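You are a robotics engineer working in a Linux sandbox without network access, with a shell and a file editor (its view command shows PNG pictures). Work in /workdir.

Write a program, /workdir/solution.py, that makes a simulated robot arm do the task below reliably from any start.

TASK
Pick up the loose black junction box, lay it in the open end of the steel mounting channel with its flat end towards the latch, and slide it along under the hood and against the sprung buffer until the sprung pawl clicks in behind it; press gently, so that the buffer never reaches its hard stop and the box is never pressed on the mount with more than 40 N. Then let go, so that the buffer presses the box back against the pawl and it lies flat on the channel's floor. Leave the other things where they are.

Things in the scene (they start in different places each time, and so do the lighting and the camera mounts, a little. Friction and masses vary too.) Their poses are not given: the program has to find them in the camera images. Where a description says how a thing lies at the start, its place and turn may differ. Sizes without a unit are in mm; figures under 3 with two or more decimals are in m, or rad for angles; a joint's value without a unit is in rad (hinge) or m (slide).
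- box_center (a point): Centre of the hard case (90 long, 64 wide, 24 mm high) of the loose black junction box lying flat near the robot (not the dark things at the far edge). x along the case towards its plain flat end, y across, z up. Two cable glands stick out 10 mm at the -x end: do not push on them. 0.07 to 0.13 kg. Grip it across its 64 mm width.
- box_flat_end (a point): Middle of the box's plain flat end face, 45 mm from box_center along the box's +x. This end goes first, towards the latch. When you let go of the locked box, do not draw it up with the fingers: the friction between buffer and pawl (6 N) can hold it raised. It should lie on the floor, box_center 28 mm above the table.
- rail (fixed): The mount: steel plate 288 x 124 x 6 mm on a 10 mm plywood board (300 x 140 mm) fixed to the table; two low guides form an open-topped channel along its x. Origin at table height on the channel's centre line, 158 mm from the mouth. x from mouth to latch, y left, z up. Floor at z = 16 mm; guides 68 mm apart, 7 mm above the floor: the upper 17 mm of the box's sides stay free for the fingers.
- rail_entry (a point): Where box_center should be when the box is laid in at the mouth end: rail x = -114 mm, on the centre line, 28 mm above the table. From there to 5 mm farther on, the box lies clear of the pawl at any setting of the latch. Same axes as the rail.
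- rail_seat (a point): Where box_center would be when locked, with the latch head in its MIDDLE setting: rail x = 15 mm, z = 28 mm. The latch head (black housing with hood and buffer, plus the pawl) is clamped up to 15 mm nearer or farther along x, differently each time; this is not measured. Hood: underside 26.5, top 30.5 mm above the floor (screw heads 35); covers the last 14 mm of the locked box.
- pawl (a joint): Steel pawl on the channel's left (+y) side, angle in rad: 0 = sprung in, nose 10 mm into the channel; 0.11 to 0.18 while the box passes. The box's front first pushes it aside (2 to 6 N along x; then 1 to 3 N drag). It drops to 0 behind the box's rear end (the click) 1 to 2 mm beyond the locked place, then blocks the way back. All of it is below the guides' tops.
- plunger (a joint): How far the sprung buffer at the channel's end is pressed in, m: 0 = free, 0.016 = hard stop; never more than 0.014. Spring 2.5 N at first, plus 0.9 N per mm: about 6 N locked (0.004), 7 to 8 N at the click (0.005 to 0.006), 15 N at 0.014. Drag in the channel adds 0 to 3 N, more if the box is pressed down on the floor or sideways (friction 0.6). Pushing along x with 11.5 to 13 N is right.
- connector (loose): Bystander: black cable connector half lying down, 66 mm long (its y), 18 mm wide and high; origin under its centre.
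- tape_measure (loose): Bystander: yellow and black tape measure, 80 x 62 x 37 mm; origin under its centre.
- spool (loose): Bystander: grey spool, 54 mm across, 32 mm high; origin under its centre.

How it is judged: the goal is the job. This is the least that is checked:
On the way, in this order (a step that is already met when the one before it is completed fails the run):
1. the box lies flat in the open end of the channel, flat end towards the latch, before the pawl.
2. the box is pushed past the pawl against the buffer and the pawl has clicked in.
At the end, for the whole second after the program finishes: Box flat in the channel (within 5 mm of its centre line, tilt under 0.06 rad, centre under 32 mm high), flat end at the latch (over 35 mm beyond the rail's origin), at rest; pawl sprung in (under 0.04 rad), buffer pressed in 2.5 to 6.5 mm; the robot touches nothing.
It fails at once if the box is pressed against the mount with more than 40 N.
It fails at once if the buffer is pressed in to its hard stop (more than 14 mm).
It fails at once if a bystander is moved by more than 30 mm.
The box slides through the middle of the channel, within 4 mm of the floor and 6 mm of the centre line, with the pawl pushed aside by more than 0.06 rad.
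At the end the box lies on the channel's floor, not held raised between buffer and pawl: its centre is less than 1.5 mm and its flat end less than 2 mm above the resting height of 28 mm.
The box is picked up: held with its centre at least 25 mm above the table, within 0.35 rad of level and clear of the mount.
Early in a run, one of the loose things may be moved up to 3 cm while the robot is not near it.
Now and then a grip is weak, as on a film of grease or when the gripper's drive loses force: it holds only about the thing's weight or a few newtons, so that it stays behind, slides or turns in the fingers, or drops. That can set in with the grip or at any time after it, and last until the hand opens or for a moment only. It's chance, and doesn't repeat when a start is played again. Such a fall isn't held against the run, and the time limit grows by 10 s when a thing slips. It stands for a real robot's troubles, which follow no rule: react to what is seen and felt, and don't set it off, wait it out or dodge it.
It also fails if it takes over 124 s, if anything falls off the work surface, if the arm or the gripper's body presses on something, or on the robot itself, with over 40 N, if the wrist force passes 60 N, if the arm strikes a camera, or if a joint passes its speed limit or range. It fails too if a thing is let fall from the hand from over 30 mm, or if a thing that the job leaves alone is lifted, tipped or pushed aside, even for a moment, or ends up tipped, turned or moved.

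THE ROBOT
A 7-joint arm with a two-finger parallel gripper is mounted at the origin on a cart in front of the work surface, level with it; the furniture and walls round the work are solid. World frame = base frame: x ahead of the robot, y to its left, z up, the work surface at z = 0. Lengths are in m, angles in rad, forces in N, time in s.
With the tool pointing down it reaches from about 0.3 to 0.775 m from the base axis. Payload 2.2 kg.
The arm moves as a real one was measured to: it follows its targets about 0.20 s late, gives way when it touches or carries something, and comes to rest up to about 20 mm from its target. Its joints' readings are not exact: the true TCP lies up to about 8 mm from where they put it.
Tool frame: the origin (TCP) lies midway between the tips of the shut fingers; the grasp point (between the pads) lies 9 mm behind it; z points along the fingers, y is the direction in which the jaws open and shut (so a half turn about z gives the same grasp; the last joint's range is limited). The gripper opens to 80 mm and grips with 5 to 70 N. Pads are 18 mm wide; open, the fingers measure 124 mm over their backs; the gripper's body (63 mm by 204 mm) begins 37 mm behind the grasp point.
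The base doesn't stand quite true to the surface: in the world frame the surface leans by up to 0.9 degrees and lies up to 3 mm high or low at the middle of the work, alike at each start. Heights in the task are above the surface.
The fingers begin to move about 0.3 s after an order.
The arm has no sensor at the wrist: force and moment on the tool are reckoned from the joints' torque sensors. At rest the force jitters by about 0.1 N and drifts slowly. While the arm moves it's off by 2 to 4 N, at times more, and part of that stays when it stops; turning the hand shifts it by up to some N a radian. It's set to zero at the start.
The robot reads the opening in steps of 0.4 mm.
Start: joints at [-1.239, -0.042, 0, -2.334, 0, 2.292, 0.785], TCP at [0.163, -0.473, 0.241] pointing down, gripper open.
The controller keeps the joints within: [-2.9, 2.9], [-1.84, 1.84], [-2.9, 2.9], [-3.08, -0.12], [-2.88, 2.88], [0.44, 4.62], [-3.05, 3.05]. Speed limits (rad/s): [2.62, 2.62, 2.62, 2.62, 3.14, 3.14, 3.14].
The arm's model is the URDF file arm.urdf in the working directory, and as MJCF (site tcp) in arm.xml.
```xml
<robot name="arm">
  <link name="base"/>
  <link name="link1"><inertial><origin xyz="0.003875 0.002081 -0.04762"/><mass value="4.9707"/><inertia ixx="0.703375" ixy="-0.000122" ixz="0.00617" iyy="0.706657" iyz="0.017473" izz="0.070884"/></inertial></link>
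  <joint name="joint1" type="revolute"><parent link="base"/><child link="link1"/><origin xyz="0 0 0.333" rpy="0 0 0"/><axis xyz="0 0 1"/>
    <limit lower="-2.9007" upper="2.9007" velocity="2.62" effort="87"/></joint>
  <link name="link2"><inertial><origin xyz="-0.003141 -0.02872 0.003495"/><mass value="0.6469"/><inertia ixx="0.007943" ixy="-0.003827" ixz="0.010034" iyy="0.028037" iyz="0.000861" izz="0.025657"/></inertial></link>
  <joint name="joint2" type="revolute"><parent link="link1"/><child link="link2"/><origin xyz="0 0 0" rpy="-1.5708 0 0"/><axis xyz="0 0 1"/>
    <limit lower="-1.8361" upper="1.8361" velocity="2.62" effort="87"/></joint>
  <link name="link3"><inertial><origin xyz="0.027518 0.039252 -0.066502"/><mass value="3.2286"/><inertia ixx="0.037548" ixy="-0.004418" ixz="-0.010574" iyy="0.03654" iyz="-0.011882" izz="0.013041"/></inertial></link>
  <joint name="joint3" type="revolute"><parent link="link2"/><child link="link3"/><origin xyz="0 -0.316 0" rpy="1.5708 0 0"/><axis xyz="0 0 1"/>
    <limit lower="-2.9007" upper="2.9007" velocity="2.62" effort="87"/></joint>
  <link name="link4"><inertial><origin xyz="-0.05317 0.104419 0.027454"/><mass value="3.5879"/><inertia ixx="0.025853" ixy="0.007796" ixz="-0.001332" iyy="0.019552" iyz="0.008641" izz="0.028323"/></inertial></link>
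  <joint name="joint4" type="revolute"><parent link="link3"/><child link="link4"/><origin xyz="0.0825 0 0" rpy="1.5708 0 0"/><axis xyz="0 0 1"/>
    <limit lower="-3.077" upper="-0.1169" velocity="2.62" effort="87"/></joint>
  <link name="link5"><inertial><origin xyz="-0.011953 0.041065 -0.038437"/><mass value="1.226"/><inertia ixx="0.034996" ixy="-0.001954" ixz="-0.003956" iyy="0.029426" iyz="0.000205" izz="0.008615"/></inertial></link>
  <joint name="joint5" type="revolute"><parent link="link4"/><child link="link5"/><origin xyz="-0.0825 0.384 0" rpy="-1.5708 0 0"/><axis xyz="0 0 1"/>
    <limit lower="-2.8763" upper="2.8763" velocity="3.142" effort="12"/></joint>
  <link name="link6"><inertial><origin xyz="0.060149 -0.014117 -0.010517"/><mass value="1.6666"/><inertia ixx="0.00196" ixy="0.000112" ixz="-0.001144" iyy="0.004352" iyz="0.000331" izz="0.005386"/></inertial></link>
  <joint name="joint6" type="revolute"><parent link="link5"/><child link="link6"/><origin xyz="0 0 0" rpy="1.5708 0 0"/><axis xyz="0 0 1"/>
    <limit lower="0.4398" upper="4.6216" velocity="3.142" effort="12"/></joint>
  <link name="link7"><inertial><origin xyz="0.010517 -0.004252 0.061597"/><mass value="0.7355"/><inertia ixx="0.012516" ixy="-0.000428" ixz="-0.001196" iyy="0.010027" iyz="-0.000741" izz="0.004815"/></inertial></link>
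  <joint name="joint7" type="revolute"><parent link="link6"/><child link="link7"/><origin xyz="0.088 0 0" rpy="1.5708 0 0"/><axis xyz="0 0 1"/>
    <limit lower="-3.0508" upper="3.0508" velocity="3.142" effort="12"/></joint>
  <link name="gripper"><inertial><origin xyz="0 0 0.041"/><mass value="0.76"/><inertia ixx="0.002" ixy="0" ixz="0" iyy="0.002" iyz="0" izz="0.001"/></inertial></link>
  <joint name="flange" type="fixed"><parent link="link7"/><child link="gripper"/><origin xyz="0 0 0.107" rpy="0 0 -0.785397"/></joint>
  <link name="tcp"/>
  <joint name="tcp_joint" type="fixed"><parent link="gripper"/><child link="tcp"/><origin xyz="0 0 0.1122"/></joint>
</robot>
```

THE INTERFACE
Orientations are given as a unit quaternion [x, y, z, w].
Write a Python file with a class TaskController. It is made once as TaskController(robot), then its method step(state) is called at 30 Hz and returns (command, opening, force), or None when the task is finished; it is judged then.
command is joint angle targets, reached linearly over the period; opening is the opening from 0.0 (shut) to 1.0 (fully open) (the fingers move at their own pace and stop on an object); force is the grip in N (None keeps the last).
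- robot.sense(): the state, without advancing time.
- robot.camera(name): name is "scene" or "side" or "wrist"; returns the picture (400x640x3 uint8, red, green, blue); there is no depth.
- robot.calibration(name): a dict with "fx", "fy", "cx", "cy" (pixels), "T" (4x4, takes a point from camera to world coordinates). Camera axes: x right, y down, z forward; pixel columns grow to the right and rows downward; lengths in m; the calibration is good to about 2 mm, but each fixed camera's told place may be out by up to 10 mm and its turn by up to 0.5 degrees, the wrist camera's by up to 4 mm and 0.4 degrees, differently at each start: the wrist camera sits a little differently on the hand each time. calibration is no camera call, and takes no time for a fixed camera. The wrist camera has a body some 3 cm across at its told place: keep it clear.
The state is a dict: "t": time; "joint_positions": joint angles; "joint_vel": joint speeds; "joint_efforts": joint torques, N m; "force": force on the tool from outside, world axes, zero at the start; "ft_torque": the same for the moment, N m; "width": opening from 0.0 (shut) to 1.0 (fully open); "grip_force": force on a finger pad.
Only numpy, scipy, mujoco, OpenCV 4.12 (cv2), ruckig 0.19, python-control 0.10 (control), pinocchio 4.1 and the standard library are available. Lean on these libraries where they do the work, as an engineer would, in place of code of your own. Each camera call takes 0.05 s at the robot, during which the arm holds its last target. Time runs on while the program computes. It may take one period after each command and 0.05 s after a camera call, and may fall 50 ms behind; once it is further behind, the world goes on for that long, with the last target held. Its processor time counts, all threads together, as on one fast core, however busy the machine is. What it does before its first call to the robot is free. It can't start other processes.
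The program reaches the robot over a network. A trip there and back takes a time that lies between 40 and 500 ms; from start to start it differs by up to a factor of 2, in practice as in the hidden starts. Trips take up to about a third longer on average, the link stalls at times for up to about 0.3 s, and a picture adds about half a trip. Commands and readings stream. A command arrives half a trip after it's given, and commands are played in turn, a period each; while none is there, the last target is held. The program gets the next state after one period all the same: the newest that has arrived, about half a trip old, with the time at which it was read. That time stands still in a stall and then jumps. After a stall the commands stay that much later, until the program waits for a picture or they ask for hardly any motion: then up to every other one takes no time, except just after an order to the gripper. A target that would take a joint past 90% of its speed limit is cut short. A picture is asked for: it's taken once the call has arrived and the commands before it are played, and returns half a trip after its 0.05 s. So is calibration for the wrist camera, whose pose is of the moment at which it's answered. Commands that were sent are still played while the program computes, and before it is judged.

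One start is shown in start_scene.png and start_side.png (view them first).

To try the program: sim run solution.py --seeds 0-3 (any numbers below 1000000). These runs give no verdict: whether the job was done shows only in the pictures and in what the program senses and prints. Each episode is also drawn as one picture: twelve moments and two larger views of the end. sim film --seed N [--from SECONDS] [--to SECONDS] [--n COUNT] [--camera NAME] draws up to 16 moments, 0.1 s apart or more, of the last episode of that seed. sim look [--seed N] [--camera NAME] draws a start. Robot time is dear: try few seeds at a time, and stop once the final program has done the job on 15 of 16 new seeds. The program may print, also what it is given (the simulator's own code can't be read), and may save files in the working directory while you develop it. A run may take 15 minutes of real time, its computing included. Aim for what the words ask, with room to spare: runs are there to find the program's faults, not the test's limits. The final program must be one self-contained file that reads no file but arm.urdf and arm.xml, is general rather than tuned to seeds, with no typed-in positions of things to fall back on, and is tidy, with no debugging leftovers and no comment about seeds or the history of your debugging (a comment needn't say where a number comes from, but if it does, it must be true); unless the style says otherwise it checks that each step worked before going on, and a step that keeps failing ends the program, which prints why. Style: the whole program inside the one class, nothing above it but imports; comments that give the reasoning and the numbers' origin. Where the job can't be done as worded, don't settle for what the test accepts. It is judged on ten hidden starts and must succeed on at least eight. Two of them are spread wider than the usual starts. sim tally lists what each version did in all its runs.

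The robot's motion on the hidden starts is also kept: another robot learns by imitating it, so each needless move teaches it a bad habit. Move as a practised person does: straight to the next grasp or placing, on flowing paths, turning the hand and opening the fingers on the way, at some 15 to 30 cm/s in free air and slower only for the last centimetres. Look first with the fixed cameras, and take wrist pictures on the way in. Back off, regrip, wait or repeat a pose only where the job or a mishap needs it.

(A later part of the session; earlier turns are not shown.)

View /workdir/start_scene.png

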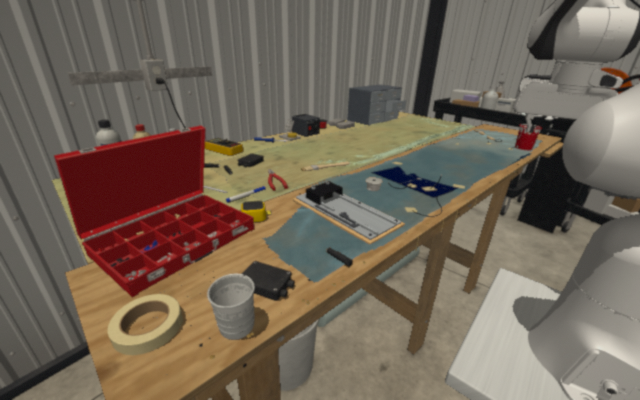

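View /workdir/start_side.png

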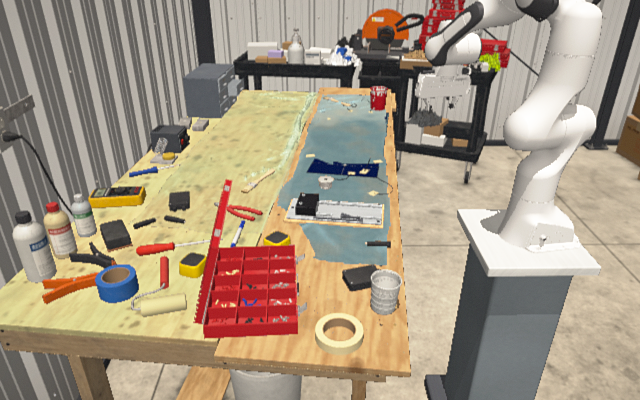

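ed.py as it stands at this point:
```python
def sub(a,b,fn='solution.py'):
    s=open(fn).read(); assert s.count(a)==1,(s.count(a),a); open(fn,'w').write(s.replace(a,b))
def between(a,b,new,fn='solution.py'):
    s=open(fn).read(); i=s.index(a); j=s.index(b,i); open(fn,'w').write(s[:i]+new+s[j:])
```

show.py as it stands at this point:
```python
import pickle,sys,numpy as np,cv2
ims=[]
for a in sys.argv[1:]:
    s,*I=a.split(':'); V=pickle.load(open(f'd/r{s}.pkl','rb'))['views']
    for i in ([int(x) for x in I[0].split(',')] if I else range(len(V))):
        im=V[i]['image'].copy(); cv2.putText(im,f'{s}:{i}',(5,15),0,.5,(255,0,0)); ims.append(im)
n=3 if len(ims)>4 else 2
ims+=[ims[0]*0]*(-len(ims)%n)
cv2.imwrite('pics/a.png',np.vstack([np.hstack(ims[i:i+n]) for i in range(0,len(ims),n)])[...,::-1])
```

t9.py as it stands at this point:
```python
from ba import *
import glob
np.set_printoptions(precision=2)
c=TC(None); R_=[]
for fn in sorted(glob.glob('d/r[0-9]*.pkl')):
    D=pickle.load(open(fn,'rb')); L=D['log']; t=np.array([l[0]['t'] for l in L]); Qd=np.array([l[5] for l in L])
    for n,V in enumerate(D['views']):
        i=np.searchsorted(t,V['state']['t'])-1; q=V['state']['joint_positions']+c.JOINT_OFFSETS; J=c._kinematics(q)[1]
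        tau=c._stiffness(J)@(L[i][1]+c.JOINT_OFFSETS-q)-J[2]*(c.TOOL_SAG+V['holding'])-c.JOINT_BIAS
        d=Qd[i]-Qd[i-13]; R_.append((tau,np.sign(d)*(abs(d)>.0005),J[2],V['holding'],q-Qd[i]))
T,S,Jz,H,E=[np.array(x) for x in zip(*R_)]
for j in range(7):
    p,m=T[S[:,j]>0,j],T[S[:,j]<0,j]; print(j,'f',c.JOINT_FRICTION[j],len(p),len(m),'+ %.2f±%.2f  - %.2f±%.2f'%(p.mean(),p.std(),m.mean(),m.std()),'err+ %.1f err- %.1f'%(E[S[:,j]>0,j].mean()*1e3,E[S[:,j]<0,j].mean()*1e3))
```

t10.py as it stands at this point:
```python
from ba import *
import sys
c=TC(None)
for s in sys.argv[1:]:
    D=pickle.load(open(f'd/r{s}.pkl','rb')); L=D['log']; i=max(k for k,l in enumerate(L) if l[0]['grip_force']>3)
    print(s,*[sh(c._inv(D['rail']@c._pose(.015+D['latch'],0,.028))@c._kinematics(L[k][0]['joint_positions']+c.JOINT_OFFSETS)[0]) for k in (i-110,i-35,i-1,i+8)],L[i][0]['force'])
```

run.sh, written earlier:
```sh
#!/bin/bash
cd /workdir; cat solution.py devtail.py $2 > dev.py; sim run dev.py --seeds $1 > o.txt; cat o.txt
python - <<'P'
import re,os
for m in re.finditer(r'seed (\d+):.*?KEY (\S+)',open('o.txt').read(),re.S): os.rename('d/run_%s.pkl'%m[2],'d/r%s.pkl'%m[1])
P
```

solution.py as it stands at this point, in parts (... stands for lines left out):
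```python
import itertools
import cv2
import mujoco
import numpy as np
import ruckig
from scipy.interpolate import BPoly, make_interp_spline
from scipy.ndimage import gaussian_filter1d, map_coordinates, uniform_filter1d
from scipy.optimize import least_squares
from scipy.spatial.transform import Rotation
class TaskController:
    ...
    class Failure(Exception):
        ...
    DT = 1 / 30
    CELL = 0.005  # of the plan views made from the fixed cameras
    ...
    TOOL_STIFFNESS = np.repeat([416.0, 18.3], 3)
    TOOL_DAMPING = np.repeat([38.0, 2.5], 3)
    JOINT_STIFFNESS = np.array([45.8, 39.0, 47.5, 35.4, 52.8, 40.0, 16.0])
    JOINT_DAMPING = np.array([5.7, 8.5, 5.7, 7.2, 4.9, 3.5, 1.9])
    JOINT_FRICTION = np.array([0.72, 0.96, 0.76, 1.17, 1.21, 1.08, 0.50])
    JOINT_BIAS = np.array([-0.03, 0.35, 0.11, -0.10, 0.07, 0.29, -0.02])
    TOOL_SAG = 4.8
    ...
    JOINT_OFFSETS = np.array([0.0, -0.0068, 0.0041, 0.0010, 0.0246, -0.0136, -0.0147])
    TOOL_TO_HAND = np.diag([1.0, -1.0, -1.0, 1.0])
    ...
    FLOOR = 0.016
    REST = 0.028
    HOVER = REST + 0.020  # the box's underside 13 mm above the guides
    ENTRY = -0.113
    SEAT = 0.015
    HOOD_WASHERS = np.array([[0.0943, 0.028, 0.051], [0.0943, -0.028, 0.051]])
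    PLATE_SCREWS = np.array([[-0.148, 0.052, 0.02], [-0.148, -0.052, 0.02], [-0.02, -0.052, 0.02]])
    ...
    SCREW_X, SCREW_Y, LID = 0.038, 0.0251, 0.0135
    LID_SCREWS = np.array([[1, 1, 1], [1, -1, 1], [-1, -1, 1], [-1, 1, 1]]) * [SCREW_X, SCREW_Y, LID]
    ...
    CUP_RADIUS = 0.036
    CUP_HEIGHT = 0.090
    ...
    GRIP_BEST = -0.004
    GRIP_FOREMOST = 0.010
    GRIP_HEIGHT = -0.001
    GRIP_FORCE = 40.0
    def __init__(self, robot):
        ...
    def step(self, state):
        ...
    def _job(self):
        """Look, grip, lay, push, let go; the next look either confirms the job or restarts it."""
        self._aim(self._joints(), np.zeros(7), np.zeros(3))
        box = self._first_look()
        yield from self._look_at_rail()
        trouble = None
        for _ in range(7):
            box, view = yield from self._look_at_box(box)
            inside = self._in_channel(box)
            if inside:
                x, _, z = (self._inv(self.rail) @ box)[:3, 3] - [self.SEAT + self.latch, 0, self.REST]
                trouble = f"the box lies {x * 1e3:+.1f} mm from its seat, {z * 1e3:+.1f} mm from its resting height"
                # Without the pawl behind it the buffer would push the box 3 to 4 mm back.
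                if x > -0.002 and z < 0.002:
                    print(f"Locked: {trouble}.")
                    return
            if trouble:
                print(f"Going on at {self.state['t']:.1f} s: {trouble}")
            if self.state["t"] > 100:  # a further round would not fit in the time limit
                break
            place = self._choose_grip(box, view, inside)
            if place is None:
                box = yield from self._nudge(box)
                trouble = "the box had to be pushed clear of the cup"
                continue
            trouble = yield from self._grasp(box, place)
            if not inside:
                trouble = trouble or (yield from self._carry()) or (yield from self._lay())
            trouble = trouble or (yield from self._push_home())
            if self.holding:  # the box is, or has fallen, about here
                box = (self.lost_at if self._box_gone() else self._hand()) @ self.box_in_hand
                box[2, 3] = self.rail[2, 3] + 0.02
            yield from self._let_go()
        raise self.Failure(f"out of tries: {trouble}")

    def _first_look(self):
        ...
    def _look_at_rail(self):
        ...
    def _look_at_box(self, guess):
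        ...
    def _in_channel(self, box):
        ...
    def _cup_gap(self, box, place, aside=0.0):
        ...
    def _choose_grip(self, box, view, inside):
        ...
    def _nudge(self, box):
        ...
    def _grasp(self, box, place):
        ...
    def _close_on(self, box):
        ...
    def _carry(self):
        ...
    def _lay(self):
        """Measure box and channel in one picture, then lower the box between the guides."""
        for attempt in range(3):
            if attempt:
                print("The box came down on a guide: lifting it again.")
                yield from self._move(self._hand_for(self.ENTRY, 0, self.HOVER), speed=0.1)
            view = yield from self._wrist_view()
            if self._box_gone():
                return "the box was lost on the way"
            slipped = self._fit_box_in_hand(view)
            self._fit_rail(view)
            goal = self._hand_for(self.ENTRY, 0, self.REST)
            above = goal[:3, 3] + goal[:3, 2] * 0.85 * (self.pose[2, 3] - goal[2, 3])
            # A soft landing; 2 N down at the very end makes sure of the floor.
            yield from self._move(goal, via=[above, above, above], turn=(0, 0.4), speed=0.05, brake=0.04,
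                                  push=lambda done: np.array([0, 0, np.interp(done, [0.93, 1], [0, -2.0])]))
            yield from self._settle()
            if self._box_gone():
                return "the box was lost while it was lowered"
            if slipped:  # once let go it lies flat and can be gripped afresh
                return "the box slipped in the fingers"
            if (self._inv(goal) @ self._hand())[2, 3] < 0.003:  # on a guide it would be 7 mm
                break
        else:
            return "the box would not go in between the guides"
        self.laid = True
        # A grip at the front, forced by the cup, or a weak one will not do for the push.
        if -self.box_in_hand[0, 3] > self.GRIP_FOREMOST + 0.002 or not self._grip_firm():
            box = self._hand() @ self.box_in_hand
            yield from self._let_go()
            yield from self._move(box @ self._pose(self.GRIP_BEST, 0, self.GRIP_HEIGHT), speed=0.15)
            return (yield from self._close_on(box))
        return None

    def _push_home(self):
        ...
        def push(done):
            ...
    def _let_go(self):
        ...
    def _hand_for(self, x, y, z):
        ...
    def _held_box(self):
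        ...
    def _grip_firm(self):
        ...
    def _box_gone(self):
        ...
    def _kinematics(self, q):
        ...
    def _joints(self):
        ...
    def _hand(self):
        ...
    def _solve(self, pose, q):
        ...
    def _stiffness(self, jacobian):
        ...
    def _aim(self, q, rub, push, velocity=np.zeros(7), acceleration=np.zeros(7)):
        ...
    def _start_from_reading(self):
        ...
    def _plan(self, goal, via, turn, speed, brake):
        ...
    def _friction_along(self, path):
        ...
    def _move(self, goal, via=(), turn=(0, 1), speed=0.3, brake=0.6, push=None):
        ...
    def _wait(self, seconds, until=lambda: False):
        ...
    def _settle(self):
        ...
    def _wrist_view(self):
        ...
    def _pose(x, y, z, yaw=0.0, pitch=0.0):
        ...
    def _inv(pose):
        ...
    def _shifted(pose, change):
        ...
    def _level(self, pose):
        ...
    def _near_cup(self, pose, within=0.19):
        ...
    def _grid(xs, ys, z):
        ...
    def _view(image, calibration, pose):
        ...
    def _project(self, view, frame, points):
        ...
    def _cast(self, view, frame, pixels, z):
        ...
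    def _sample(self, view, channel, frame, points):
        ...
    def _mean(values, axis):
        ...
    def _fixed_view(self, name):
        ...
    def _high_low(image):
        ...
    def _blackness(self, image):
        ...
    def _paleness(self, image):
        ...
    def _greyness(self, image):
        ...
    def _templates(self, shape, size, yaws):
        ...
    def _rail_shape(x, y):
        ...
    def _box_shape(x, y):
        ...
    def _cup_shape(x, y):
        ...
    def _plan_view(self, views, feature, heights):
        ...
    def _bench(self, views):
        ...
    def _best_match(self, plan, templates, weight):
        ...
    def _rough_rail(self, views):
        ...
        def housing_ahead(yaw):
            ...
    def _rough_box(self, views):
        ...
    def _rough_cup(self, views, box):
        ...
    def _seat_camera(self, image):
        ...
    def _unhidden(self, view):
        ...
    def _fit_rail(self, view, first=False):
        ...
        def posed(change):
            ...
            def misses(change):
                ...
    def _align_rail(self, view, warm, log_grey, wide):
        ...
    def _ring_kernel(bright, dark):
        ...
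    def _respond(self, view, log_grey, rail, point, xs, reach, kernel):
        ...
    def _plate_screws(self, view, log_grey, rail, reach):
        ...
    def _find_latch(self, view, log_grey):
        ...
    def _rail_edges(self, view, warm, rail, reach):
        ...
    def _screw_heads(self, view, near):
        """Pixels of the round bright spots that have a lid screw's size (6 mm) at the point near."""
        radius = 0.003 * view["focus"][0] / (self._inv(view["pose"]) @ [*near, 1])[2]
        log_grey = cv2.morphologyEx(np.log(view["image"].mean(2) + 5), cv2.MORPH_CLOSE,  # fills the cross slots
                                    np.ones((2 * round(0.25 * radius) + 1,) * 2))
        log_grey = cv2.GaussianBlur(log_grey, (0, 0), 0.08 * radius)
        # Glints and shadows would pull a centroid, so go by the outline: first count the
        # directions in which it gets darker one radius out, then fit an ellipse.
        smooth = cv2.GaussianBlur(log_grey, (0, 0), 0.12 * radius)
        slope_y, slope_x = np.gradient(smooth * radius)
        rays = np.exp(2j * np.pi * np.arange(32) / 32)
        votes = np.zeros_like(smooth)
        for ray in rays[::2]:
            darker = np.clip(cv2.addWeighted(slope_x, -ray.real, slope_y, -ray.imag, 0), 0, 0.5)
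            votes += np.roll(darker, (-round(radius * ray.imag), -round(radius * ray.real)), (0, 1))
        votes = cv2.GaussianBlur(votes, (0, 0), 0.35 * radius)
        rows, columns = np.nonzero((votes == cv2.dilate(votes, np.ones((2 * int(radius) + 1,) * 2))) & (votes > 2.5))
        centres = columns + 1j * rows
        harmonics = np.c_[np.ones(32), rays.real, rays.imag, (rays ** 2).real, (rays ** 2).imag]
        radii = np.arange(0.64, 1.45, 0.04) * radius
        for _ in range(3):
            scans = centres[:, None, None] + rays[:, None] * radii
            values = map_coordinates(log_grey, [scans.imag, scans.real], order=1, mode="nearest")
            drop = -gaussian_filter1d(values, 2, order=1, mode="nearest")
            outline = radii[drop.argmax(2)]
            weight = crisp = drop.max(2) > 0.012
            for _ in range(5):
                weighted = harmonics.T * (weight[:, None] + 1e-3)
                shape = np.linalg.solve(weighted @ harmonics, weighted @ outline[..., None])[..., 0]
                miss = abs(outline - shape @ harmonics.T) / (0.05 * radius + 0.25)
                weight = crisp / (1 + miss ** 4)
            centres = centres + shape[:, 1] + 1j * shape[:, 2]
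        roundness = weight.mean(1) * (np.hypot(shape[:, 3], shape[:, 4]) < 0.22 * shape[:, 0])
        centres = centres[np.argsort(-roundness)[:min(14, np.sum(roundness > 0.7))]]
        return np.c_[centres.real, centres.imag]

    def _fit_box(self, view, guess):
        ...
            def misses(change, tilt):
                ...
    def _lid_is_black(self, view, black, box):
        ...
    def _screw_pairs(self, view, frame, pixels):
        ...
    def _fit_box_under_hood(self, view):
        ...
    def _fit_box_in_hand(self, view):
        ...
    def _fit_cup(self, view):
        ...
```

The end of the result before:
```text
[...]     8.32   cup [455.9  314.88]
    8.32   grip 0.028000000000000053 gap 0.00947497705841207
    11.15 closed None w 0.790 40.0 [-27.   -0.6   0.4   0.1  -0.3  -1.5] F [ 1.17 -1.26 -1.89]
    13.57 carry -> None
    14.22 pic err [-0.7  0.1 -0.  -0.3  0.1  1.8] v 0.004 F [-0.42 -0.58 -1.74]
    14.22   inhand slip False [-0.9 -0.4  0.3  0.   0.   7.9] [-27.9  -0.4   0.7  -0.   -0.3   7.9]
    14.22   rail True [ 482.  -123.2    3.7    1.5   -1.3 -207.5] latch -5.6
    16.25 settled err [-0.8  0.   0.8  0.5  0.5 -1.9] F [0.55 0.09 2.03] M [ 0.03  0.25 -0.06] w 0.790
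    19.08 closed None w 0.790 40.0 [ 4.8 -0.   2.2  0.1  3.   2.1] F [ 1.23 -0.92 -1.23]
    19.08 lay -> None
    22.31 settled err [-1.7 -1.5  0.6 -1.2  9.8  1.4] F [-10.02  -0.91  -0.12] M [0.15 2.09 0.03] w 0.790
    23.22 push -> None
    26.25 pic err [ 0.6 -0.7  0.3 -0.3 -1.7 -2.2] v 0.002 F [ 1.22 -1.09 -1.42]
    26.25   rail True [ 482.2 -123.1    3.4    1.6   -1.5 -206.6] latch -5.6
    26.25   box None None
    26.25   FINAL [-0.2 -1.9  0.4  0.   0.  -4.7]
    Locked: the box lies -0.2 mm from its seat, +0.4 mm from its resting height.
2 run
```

```bash
cd /workdir && python - <<'E'
import cv2,numpy as np
rows=[]
for s in (202,203):
    im=cv2.imread(f'pics/film_42_{s}.png')
    t=[]
    for k in range(4,10):
        r,c=divmod(k,4); f=im[r*225:(r+1)*225,c*300:(c+1)*300]
        t.append(cv2.resize(f[60:140,125:215],None,fx=5,fy=5,interpolation=cv2.INTER_CUBIC))
    rows+= [np.hstack(t[:3]),np.hstack(t[3:])]
cv2.imwrite('pics/a.png',np.clip(np.vstack(rows)*1.5,0,255).astype('u1'))
E
```

View /workdir/pics/a.png

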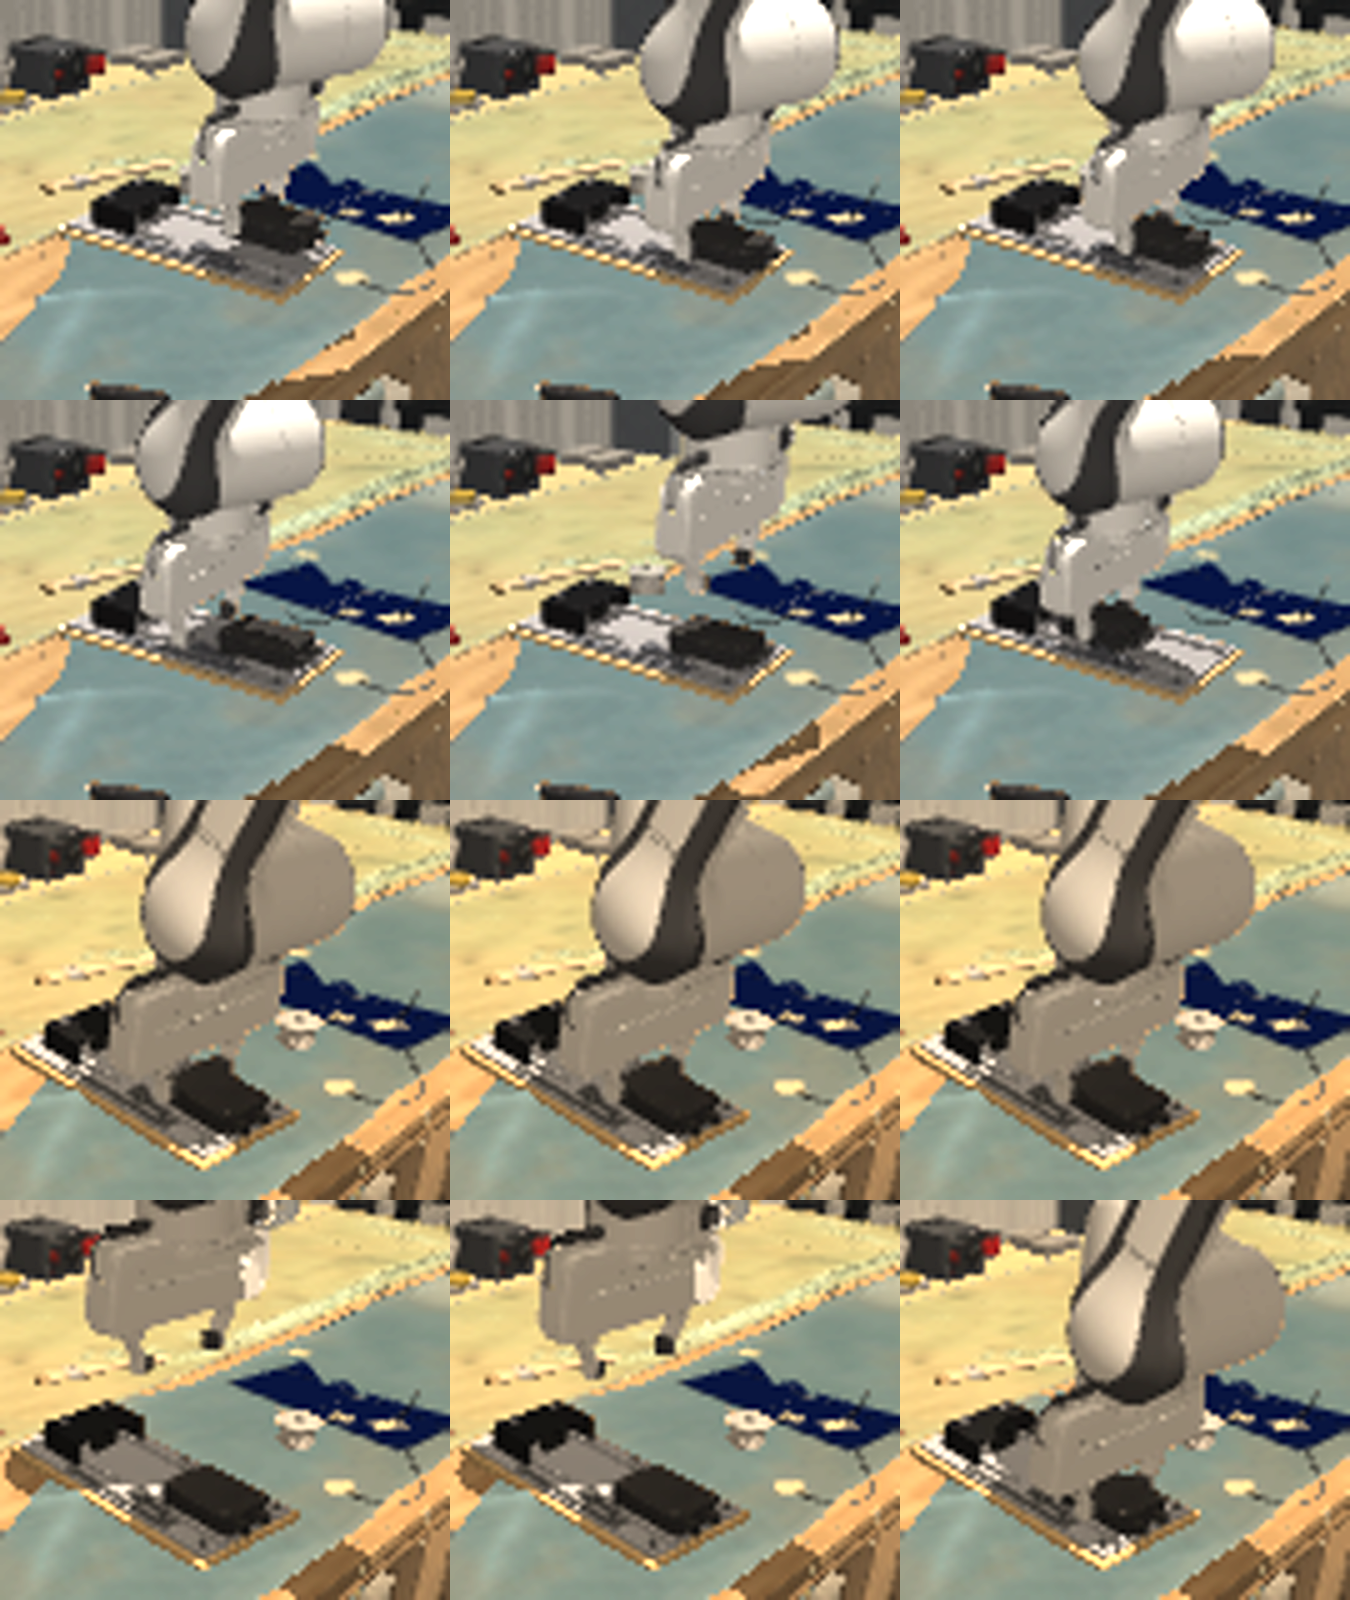

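```bash
cd /workdir && cat > e.py <<'E'
from ed import *
sub('''        for attempt in range(3):
            if attempt:
                print("The box came down on a guide: lifting it again.")
''','''        by_front = -self.box_in_hand[0, 3] > self.GRIP_FOREMOST + 0.002
        for attempt in range(2):
            if attempt:
                print("The box came down too high, as on a guide: lifting it again.")
''')
sub('''                break
        else:
            return "the box would not go in between the guides"
''','''                break
            if attempt or by_front:  # held by its front, it has more likely swung down unseen
                return "the box did not come to lie on the channel's floor"
''')
sub('''        if -self.box_in_hand[0, 3] > self.GRIP_FOREMOST + 0.002 or not self._grip_firm():''','''        if by_front or not self._grip_firm():''')
sub('''                trouble = f"the box lies {x * 1e3:+.1f} mm from its seat, {z * 1e3:+.1f} mm from its resting height"
''','''                lie = f"the box lies {x * 1e3:+.1f} mm from its seat, {z * 1e3:+.1f} mm from its resting height"
''')
sub('''                    print(f"Locked: {trouble}.")
                    return
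''','''                    print(f"Locked: {lie}.")
                    return
                trouble = f"{trouble}; {lie}" if trouble else lie
''')
E
python e.py
cat > inj2.py <<'E'
_Dev=TaskController
class TaskController(_Dev):
    phase=None; n=0; used=False
    def _carry(s):
        s.phase='carry'; s.n=0; r=yield from super()._carry(); s.phase=None; return r
    def _settle(s):
        yield from super()._settle()
        if not s.used:
            s.used=True; s.fake=True
    def _lay(s):
        g=super()._lay(); s.fake=False
        while True:
            try: next(g)
            except StopIteration as e: return e.value
            if s.fake: return 'forced'
            yield
    def step(s,st):
        r=super().step(st)
        if r is None: return r
        s.n+=1
        if not s.used and s.phase=='carry' and 25<s.n<45: return r[0],0.,5
        return r
E
./run.sh 203 inj2.py | grep -v 'printed\|KEY\|drawn'; python show.py 203
```

View /workdir/pics/a.png

```text
seed 203: ran (36.24 s, 0.57 s of it while the program computed)
  peaks (forces smoothed over 0.04 s; joint_speed as a share of its limit): {'wrist_N': 2.1, 'joint_speed': 0.32}
    0.00 rough [ 585.  -150.  -261.8] [545.  240.  654.5] [0.45 0.32] mount [76.96 12.62 97.17] trip 0.28
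    5.26 pic err [0.1 1.  0.4 0.1 1.7 2. ] v 0.004 F [ 0.05 -1.09 -1.27]
    5.26   rail True [ 482.6 -123.3    3.2    1.5   -0.5 -206.4] latch -5.5
    8.33 pic err [-1.  -0.9 -0.2  0.9 -0.1 -2.5] v 0.003 F [ 2.13 -1.11 -0.56]
    8.33   box [566.1 249.2  18.7   2.8  -3.  673.2] [-107.6  381.8   14.9    2.3   -1.5  879.6]
    8.33   cup [455.92 314.87]
    8.33   grip 0.028000000000000053 gap 0.0094586293607214
    11.18 closed None w 0.790 40.0 [-26.5   1.    0.4  -0.   -0.3   1.6] F [ 1.03 -1.09 -1.55]
    13.60 carry -> None
    14.28 pic err [-0.7  0.1 -0.  -0.3  0.1  1.8] v 0.002 F [-0.42 -0.25 -1.93]
    14.28   inhand slip False [-1.2 -0.1  0.1  0.   0.  -3.4] [-27.8  -0.1   0.5   0.   -0.3  -3.4]
    14.28   rail True [ 482.  -123.2    3.8    1.6   -1.2 -207.4] latch -5.5
    16.27 settled err [-0.8 -0.2  0.8  0.2  0.5 -1.8] F [0.41 0.31 2.07] M [ 0.1   0.24 -0.07] w 0.790
    20.12 pic err [ 0.1  0.3  1.2 -1.6  0.5  1.9] v 0.002 F [ 2.15 -0.94 -0.48]
    20.12   box None None
    22.09 pic err [ 1.2 -2.   0.7 -0.3 -1.8 -2.6] v 0.002 F [ 2.1  -0.37 -0.98]
    22.09   box None None
    26.25 pic err [-0.6 -0.5 -0.3  3.   0.1 -3.1] v 0.001 F [ 0.6  -0.67 -0.81]
    26.25   rail True [ 482.3 -123.1    3.4    1.6   -1.4 -207. ] latch -5.5
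    26.25   box None None
    26.25   FINAL None
    28.48 pic err [ 1.8  0.9  0.6 -0.6 -1.3  2.3] v 0.003 F [ 0.86 -1.4  -1.21]
    28.48   rail True [ 482.9 -123.2    3.3    1.7   -1.6 -207. ] latch -5.5
    28.48   box None None
    28.48   FINAL None
    31.58 pic err [-1.4  0.9 -0.5 -0.1 -1.5  1.6] v 0.002 F [ 0.73 -0.23 -1.4 ]
    31.58   rail True [ 482.3 -123.1    3.4    1.7   -1.6 -207. ] latch -5.5
    31.58   box None None
    31.58   FINAL None
    33.69 pic err [ 1.7 -0.3  0.6  0.1 -1.1 -1.4] v 0.003 F [ 1.12 -1.56 -1.43]
    33.69   rail True [ 482.9 -123.3    3.3    1.7   -1.8 -207. ] latch -5.5
    33.69   box None None
    33.69   FINAL None
    Stopped at 33.2 s: the box cannot be found lying lid up
1 run
```

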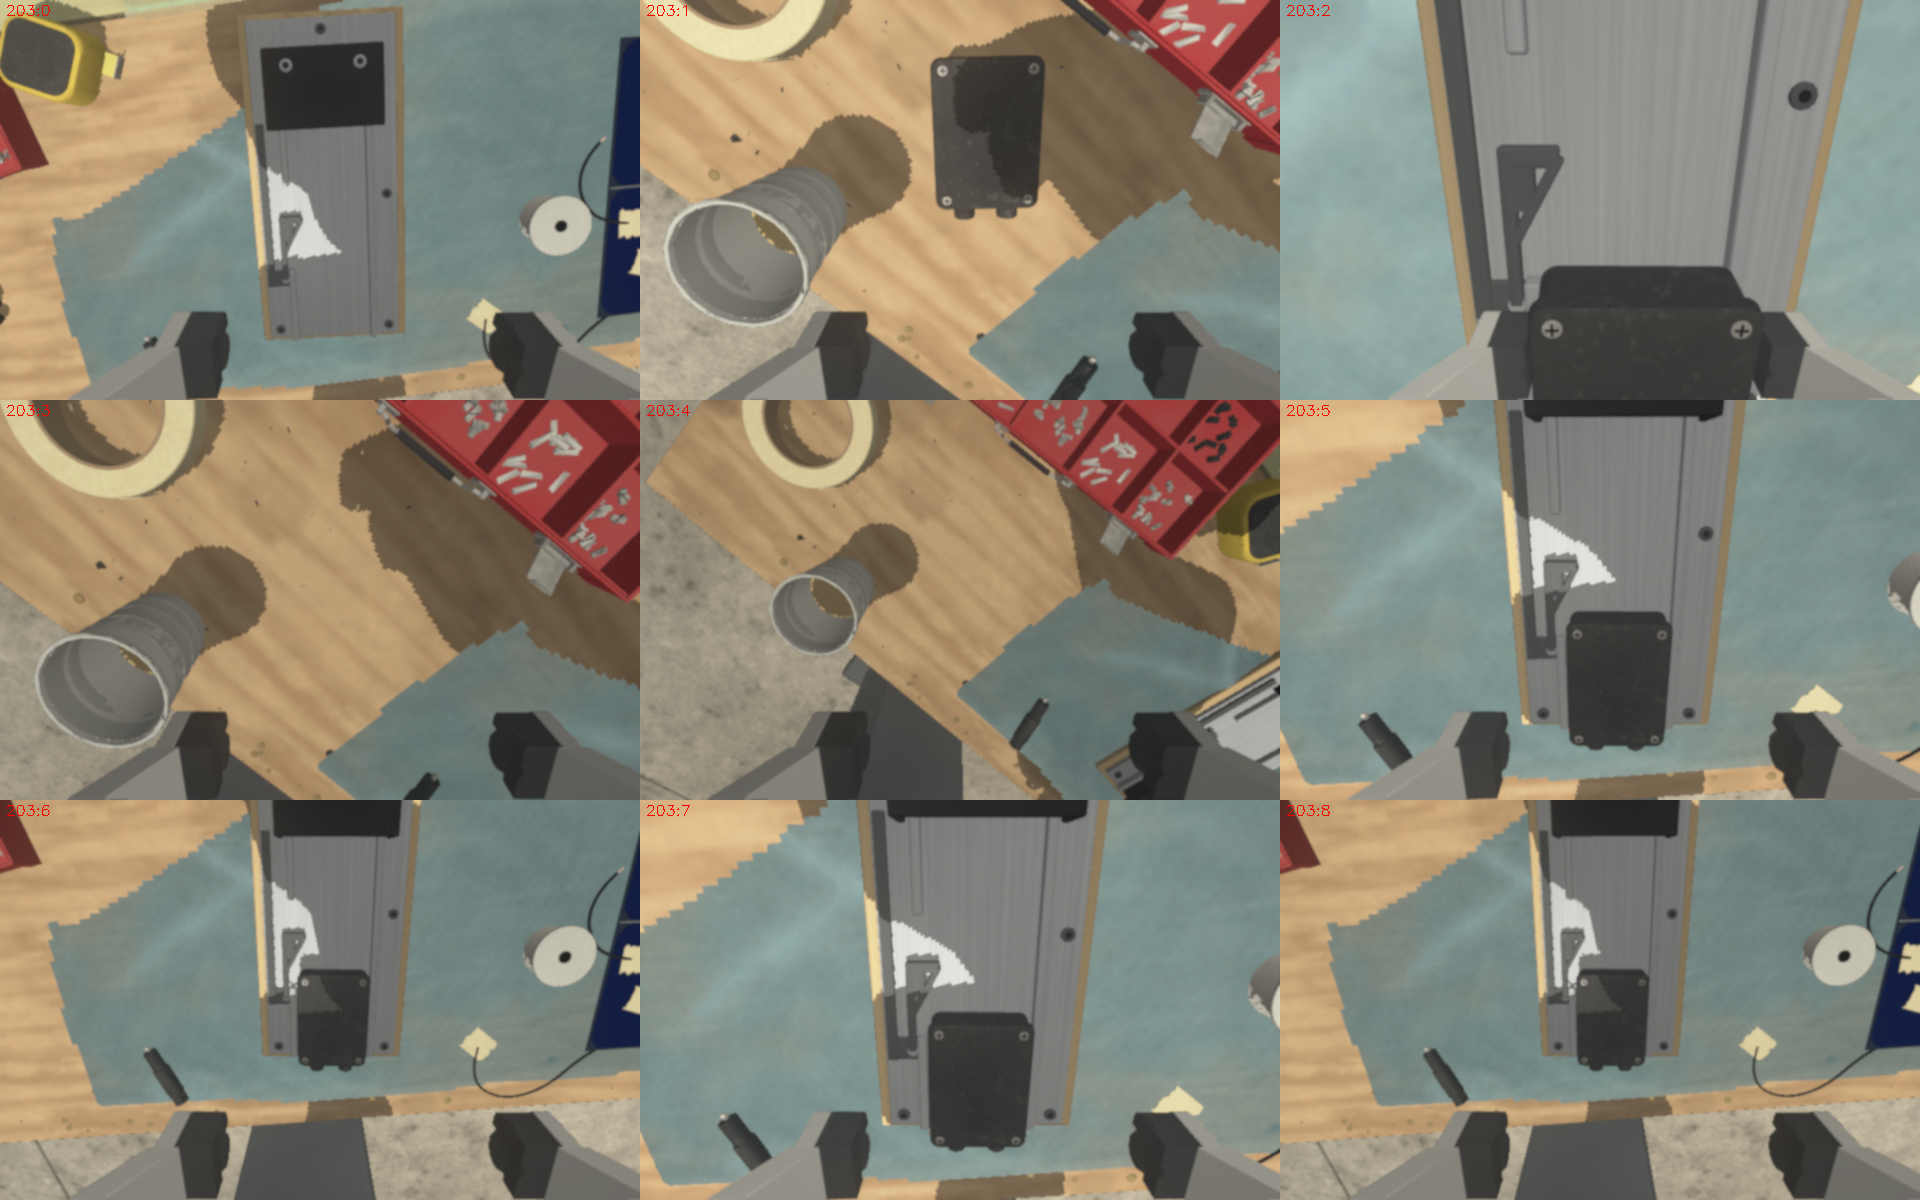

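```bash
cd /workdir && cat > t9.py <<'E'
import numpy as np, pickle, cv2, solution
np.set_printoptions(precision=2,suppress=True,linewidth=200)
c=solution.TaskController(None)
d=pickle.load(open('d/r203.pkl','rb'))
pickle.dump(d,open('d/dim203.pkl','wb'))
c.rail=d['rail']; c.latch=d['latch']; c.wrist=d['raw']['calwrist']
out=[]
for i in (5,6,7,8):
    v=d['views'][i]; view=c._view(v['image'],c.wrist,v['pose'])
    g=c.rail@c._pose(-.113,0,.028)
    p=c._screw_heads(view,g[:3]@[0,0,c.LID,1])
    e=c._project(view,g,c.LID_SCREWS)
    print(i,len(p),np.linalg.norm(p[:,None]-e,axis=2).min(0),c._lid_is_black(view,c._blackness(view['image']),g), c._fit_box(view,g) is not None)
    x,y=e.mean(0).astype(int)
    im=cv2.resize(v['image'][y-70:y+70,x-60:x+60],None,fx=4,fy=4,interpolation=cv2.INTER_NEAREST)
    im=np.clip(im*1.8,0,255).astype('u1')
    for q in p: cv2.circle(im,tuple(((q-[x-60,y-70]+.5)*4).astype(int)),3,(255,0,0),-1)
    out.append(im)
cv2.imwrite('pics/a.png',np.hstack(out)[...,::-1])
E
python t9.py; ls d
```

View /workdir/pics/a.png

```text
5 5 [ 1.63  2.34 76.41  1.51] True False
6 7 [ 0.67  1.04 76.81 69.1 ] True False
7 3 [ 1.62  2.33 76.51  1.47] True False
8 9 [ 0.69  0.93 53.62  0.13] True False
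ba.pkl
cal1.pkl
cal2.pkl
dim203.pkl
id_1245.pkl
id_1246.pkl
looks.pkl
p.npy
r0.pkl
r1.pkl
r20.pkl
r202.pkl
r203.pkl
r21.pkl
r22.pkl
r23.pkl
r24.pkl
r25.pkl
r5.pkl
r7.pkl
r8.pkl
r9.pkl
st_0.pkl
st_1.pkl
st_10.pkl
st_11.pkl
st_12.pkl
st_13.pkl
st_2.pkl
st_3.pkl
st_4.pkl
st_5.pkl
st_6.pkl
st_7.pkl
st_8.pkl
st_9.pkl
sv.pkl
sv5.pkl
sv7.pkl
```

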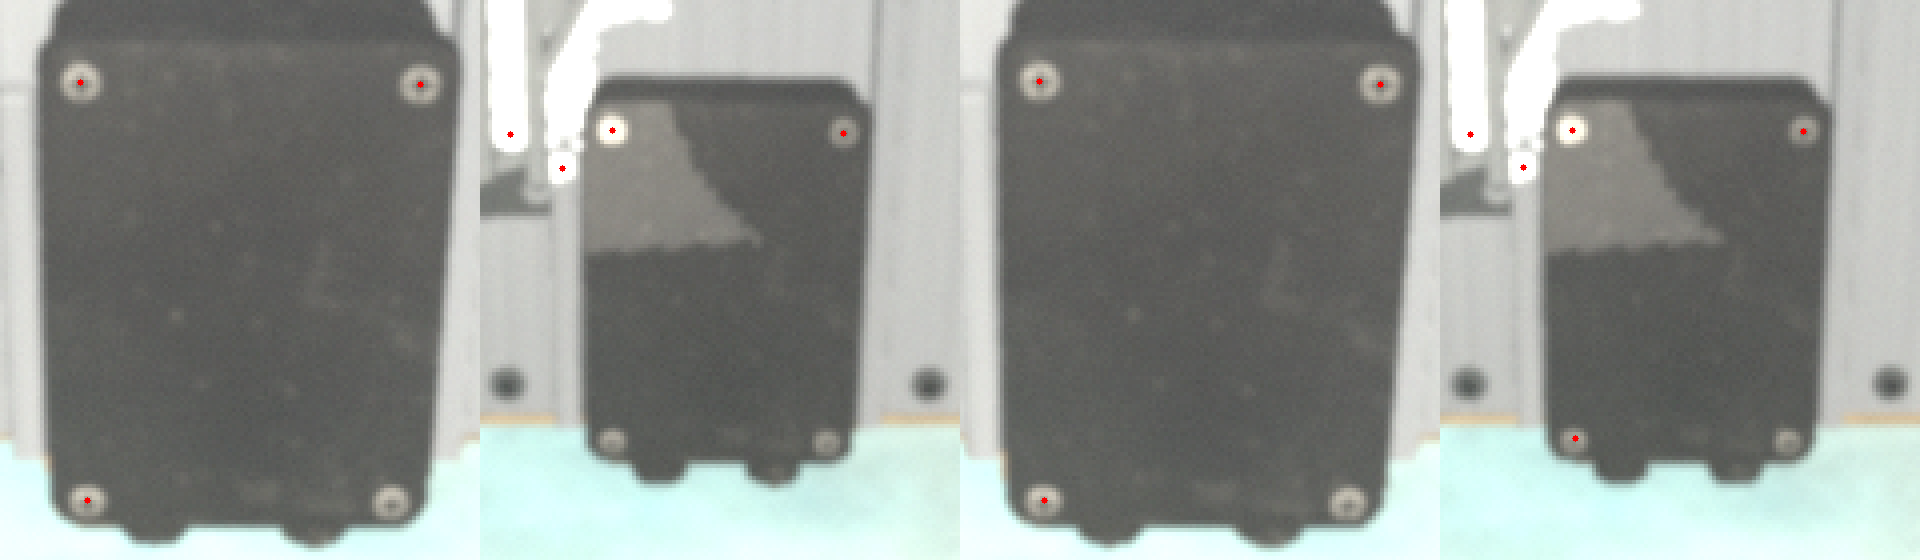

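```bash
cd /workdir && cat > t10.py <<'E'
import numpy as np, pickle, cv2, glob, re, sys
np.set_printoptions(precision=2,suppress=True,linewidth=200)
src=open('solution.py').read().replace("        centres = centres[np.argsort(-roundness)","        self.dbg=(centres,weight.mean(1),np.hypot(shape[:, 3], shape[:, 4])/shape[:,0],votes[rows,columns],radius,crisp.mean(1),shape[:,0]/radius)\n        centres = centres[np.argsort(-roundness)")
ns={}; exec(src,ns); c=ns['TaskController'](None)
d=pickle.load(open('d/dim203.pkl','rb'))
c.rail=d['rail']; c.latch=d['latch']; c.wrist=d['raw']['calwrist']
for i in (5,6,7,8):
    v=d['views'][i]; view=c._view(v['image'],c.wrist,v['pose'])
    g=c.rail@c._pose(-.113,0,.028)
    p=c._screw_heads(view,g[:3]@[0,0,c.LID,1])
    e=c._project(view,g,c.LID_SCREWS)@[1,1j]
    ce,w,el,vo,r,cr,sz=c.dbg
    print(i,'radius',r,'n',len(ce),'n>.5',(w>.5).sum())
    for q in e:
        k=abs(ce-q).argmin(); print('   d %.1f w %.2f el %.2f votes %.1f crisp %.2f size %.2f'%(abs(ce-q)[k],w[k],el[k],vo[k],cr[k],sz[k]))
E
python t10.py
```

```text
5 radius 4.788980391801694 n 66 n>.5 20
   d 1.6 w 0.99 el 0.02 votes 5.5 crisp 1.00 size 1.04
   d 2.3 w 0.99 el 0.03 votes 5.3 crisp 1.00 size 1.04
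   d 2.4 w 0.68 el 0.05 votes 3.9 crisp 0.72 size 0.90
   d 1.5 w 0.76 el 0.10 votes 4.0 crisp 0.78 size 0.86
6 radius 3.3318031420252994 n 140 n>.5 28
   d 0.7 w 0.96 el 0.02 votes 6.0 crisp 1.00 size 1.11
   d 1.0 w 0.94 el 0.06 votes 4.4 crisp 1.00 size 1.07
   d 1.0 w 0.65 el 0.05 votes 3.3 crisp 0.66 size 0.86
   d 0.3 w 0.69 el 0.06 votes 4.1 crisp 0.72 size 0.89
7 radius 4.800890028325268 n 63 n>.5 21
   d 1.6 w 0.98 el 0.02 votes 5.5 crisp 1.00 size 1.03
   d 2.3 w 1.00 el 0.03 votes 5.2 crisp 1.00 size 1.04
   d 2.3 w 0.68 el 0.08 votes 3.9 crisp 0.72 size 0.89
   d 1.5 w 0.77 el 0.09 votes 4.1 crisp 0.78 size 0.85
8 radius 3.3322096106039014 n 143 n>.5 26
   d 0.7 w 0.94 el 0.02 votes 5.9 crisp 1.00 size 1.11
   d 0.9 w 0.92 el 0.06 votes 4.7 crisp 1.00 size 1.06
   d 1.0 w 0.61 el 0.07 votes 3.6 crisp 0.66 size 0.89
   d 0.1 w 0.74 el 0.09 votes 3.8 crisp 0.75 size 0.87
```

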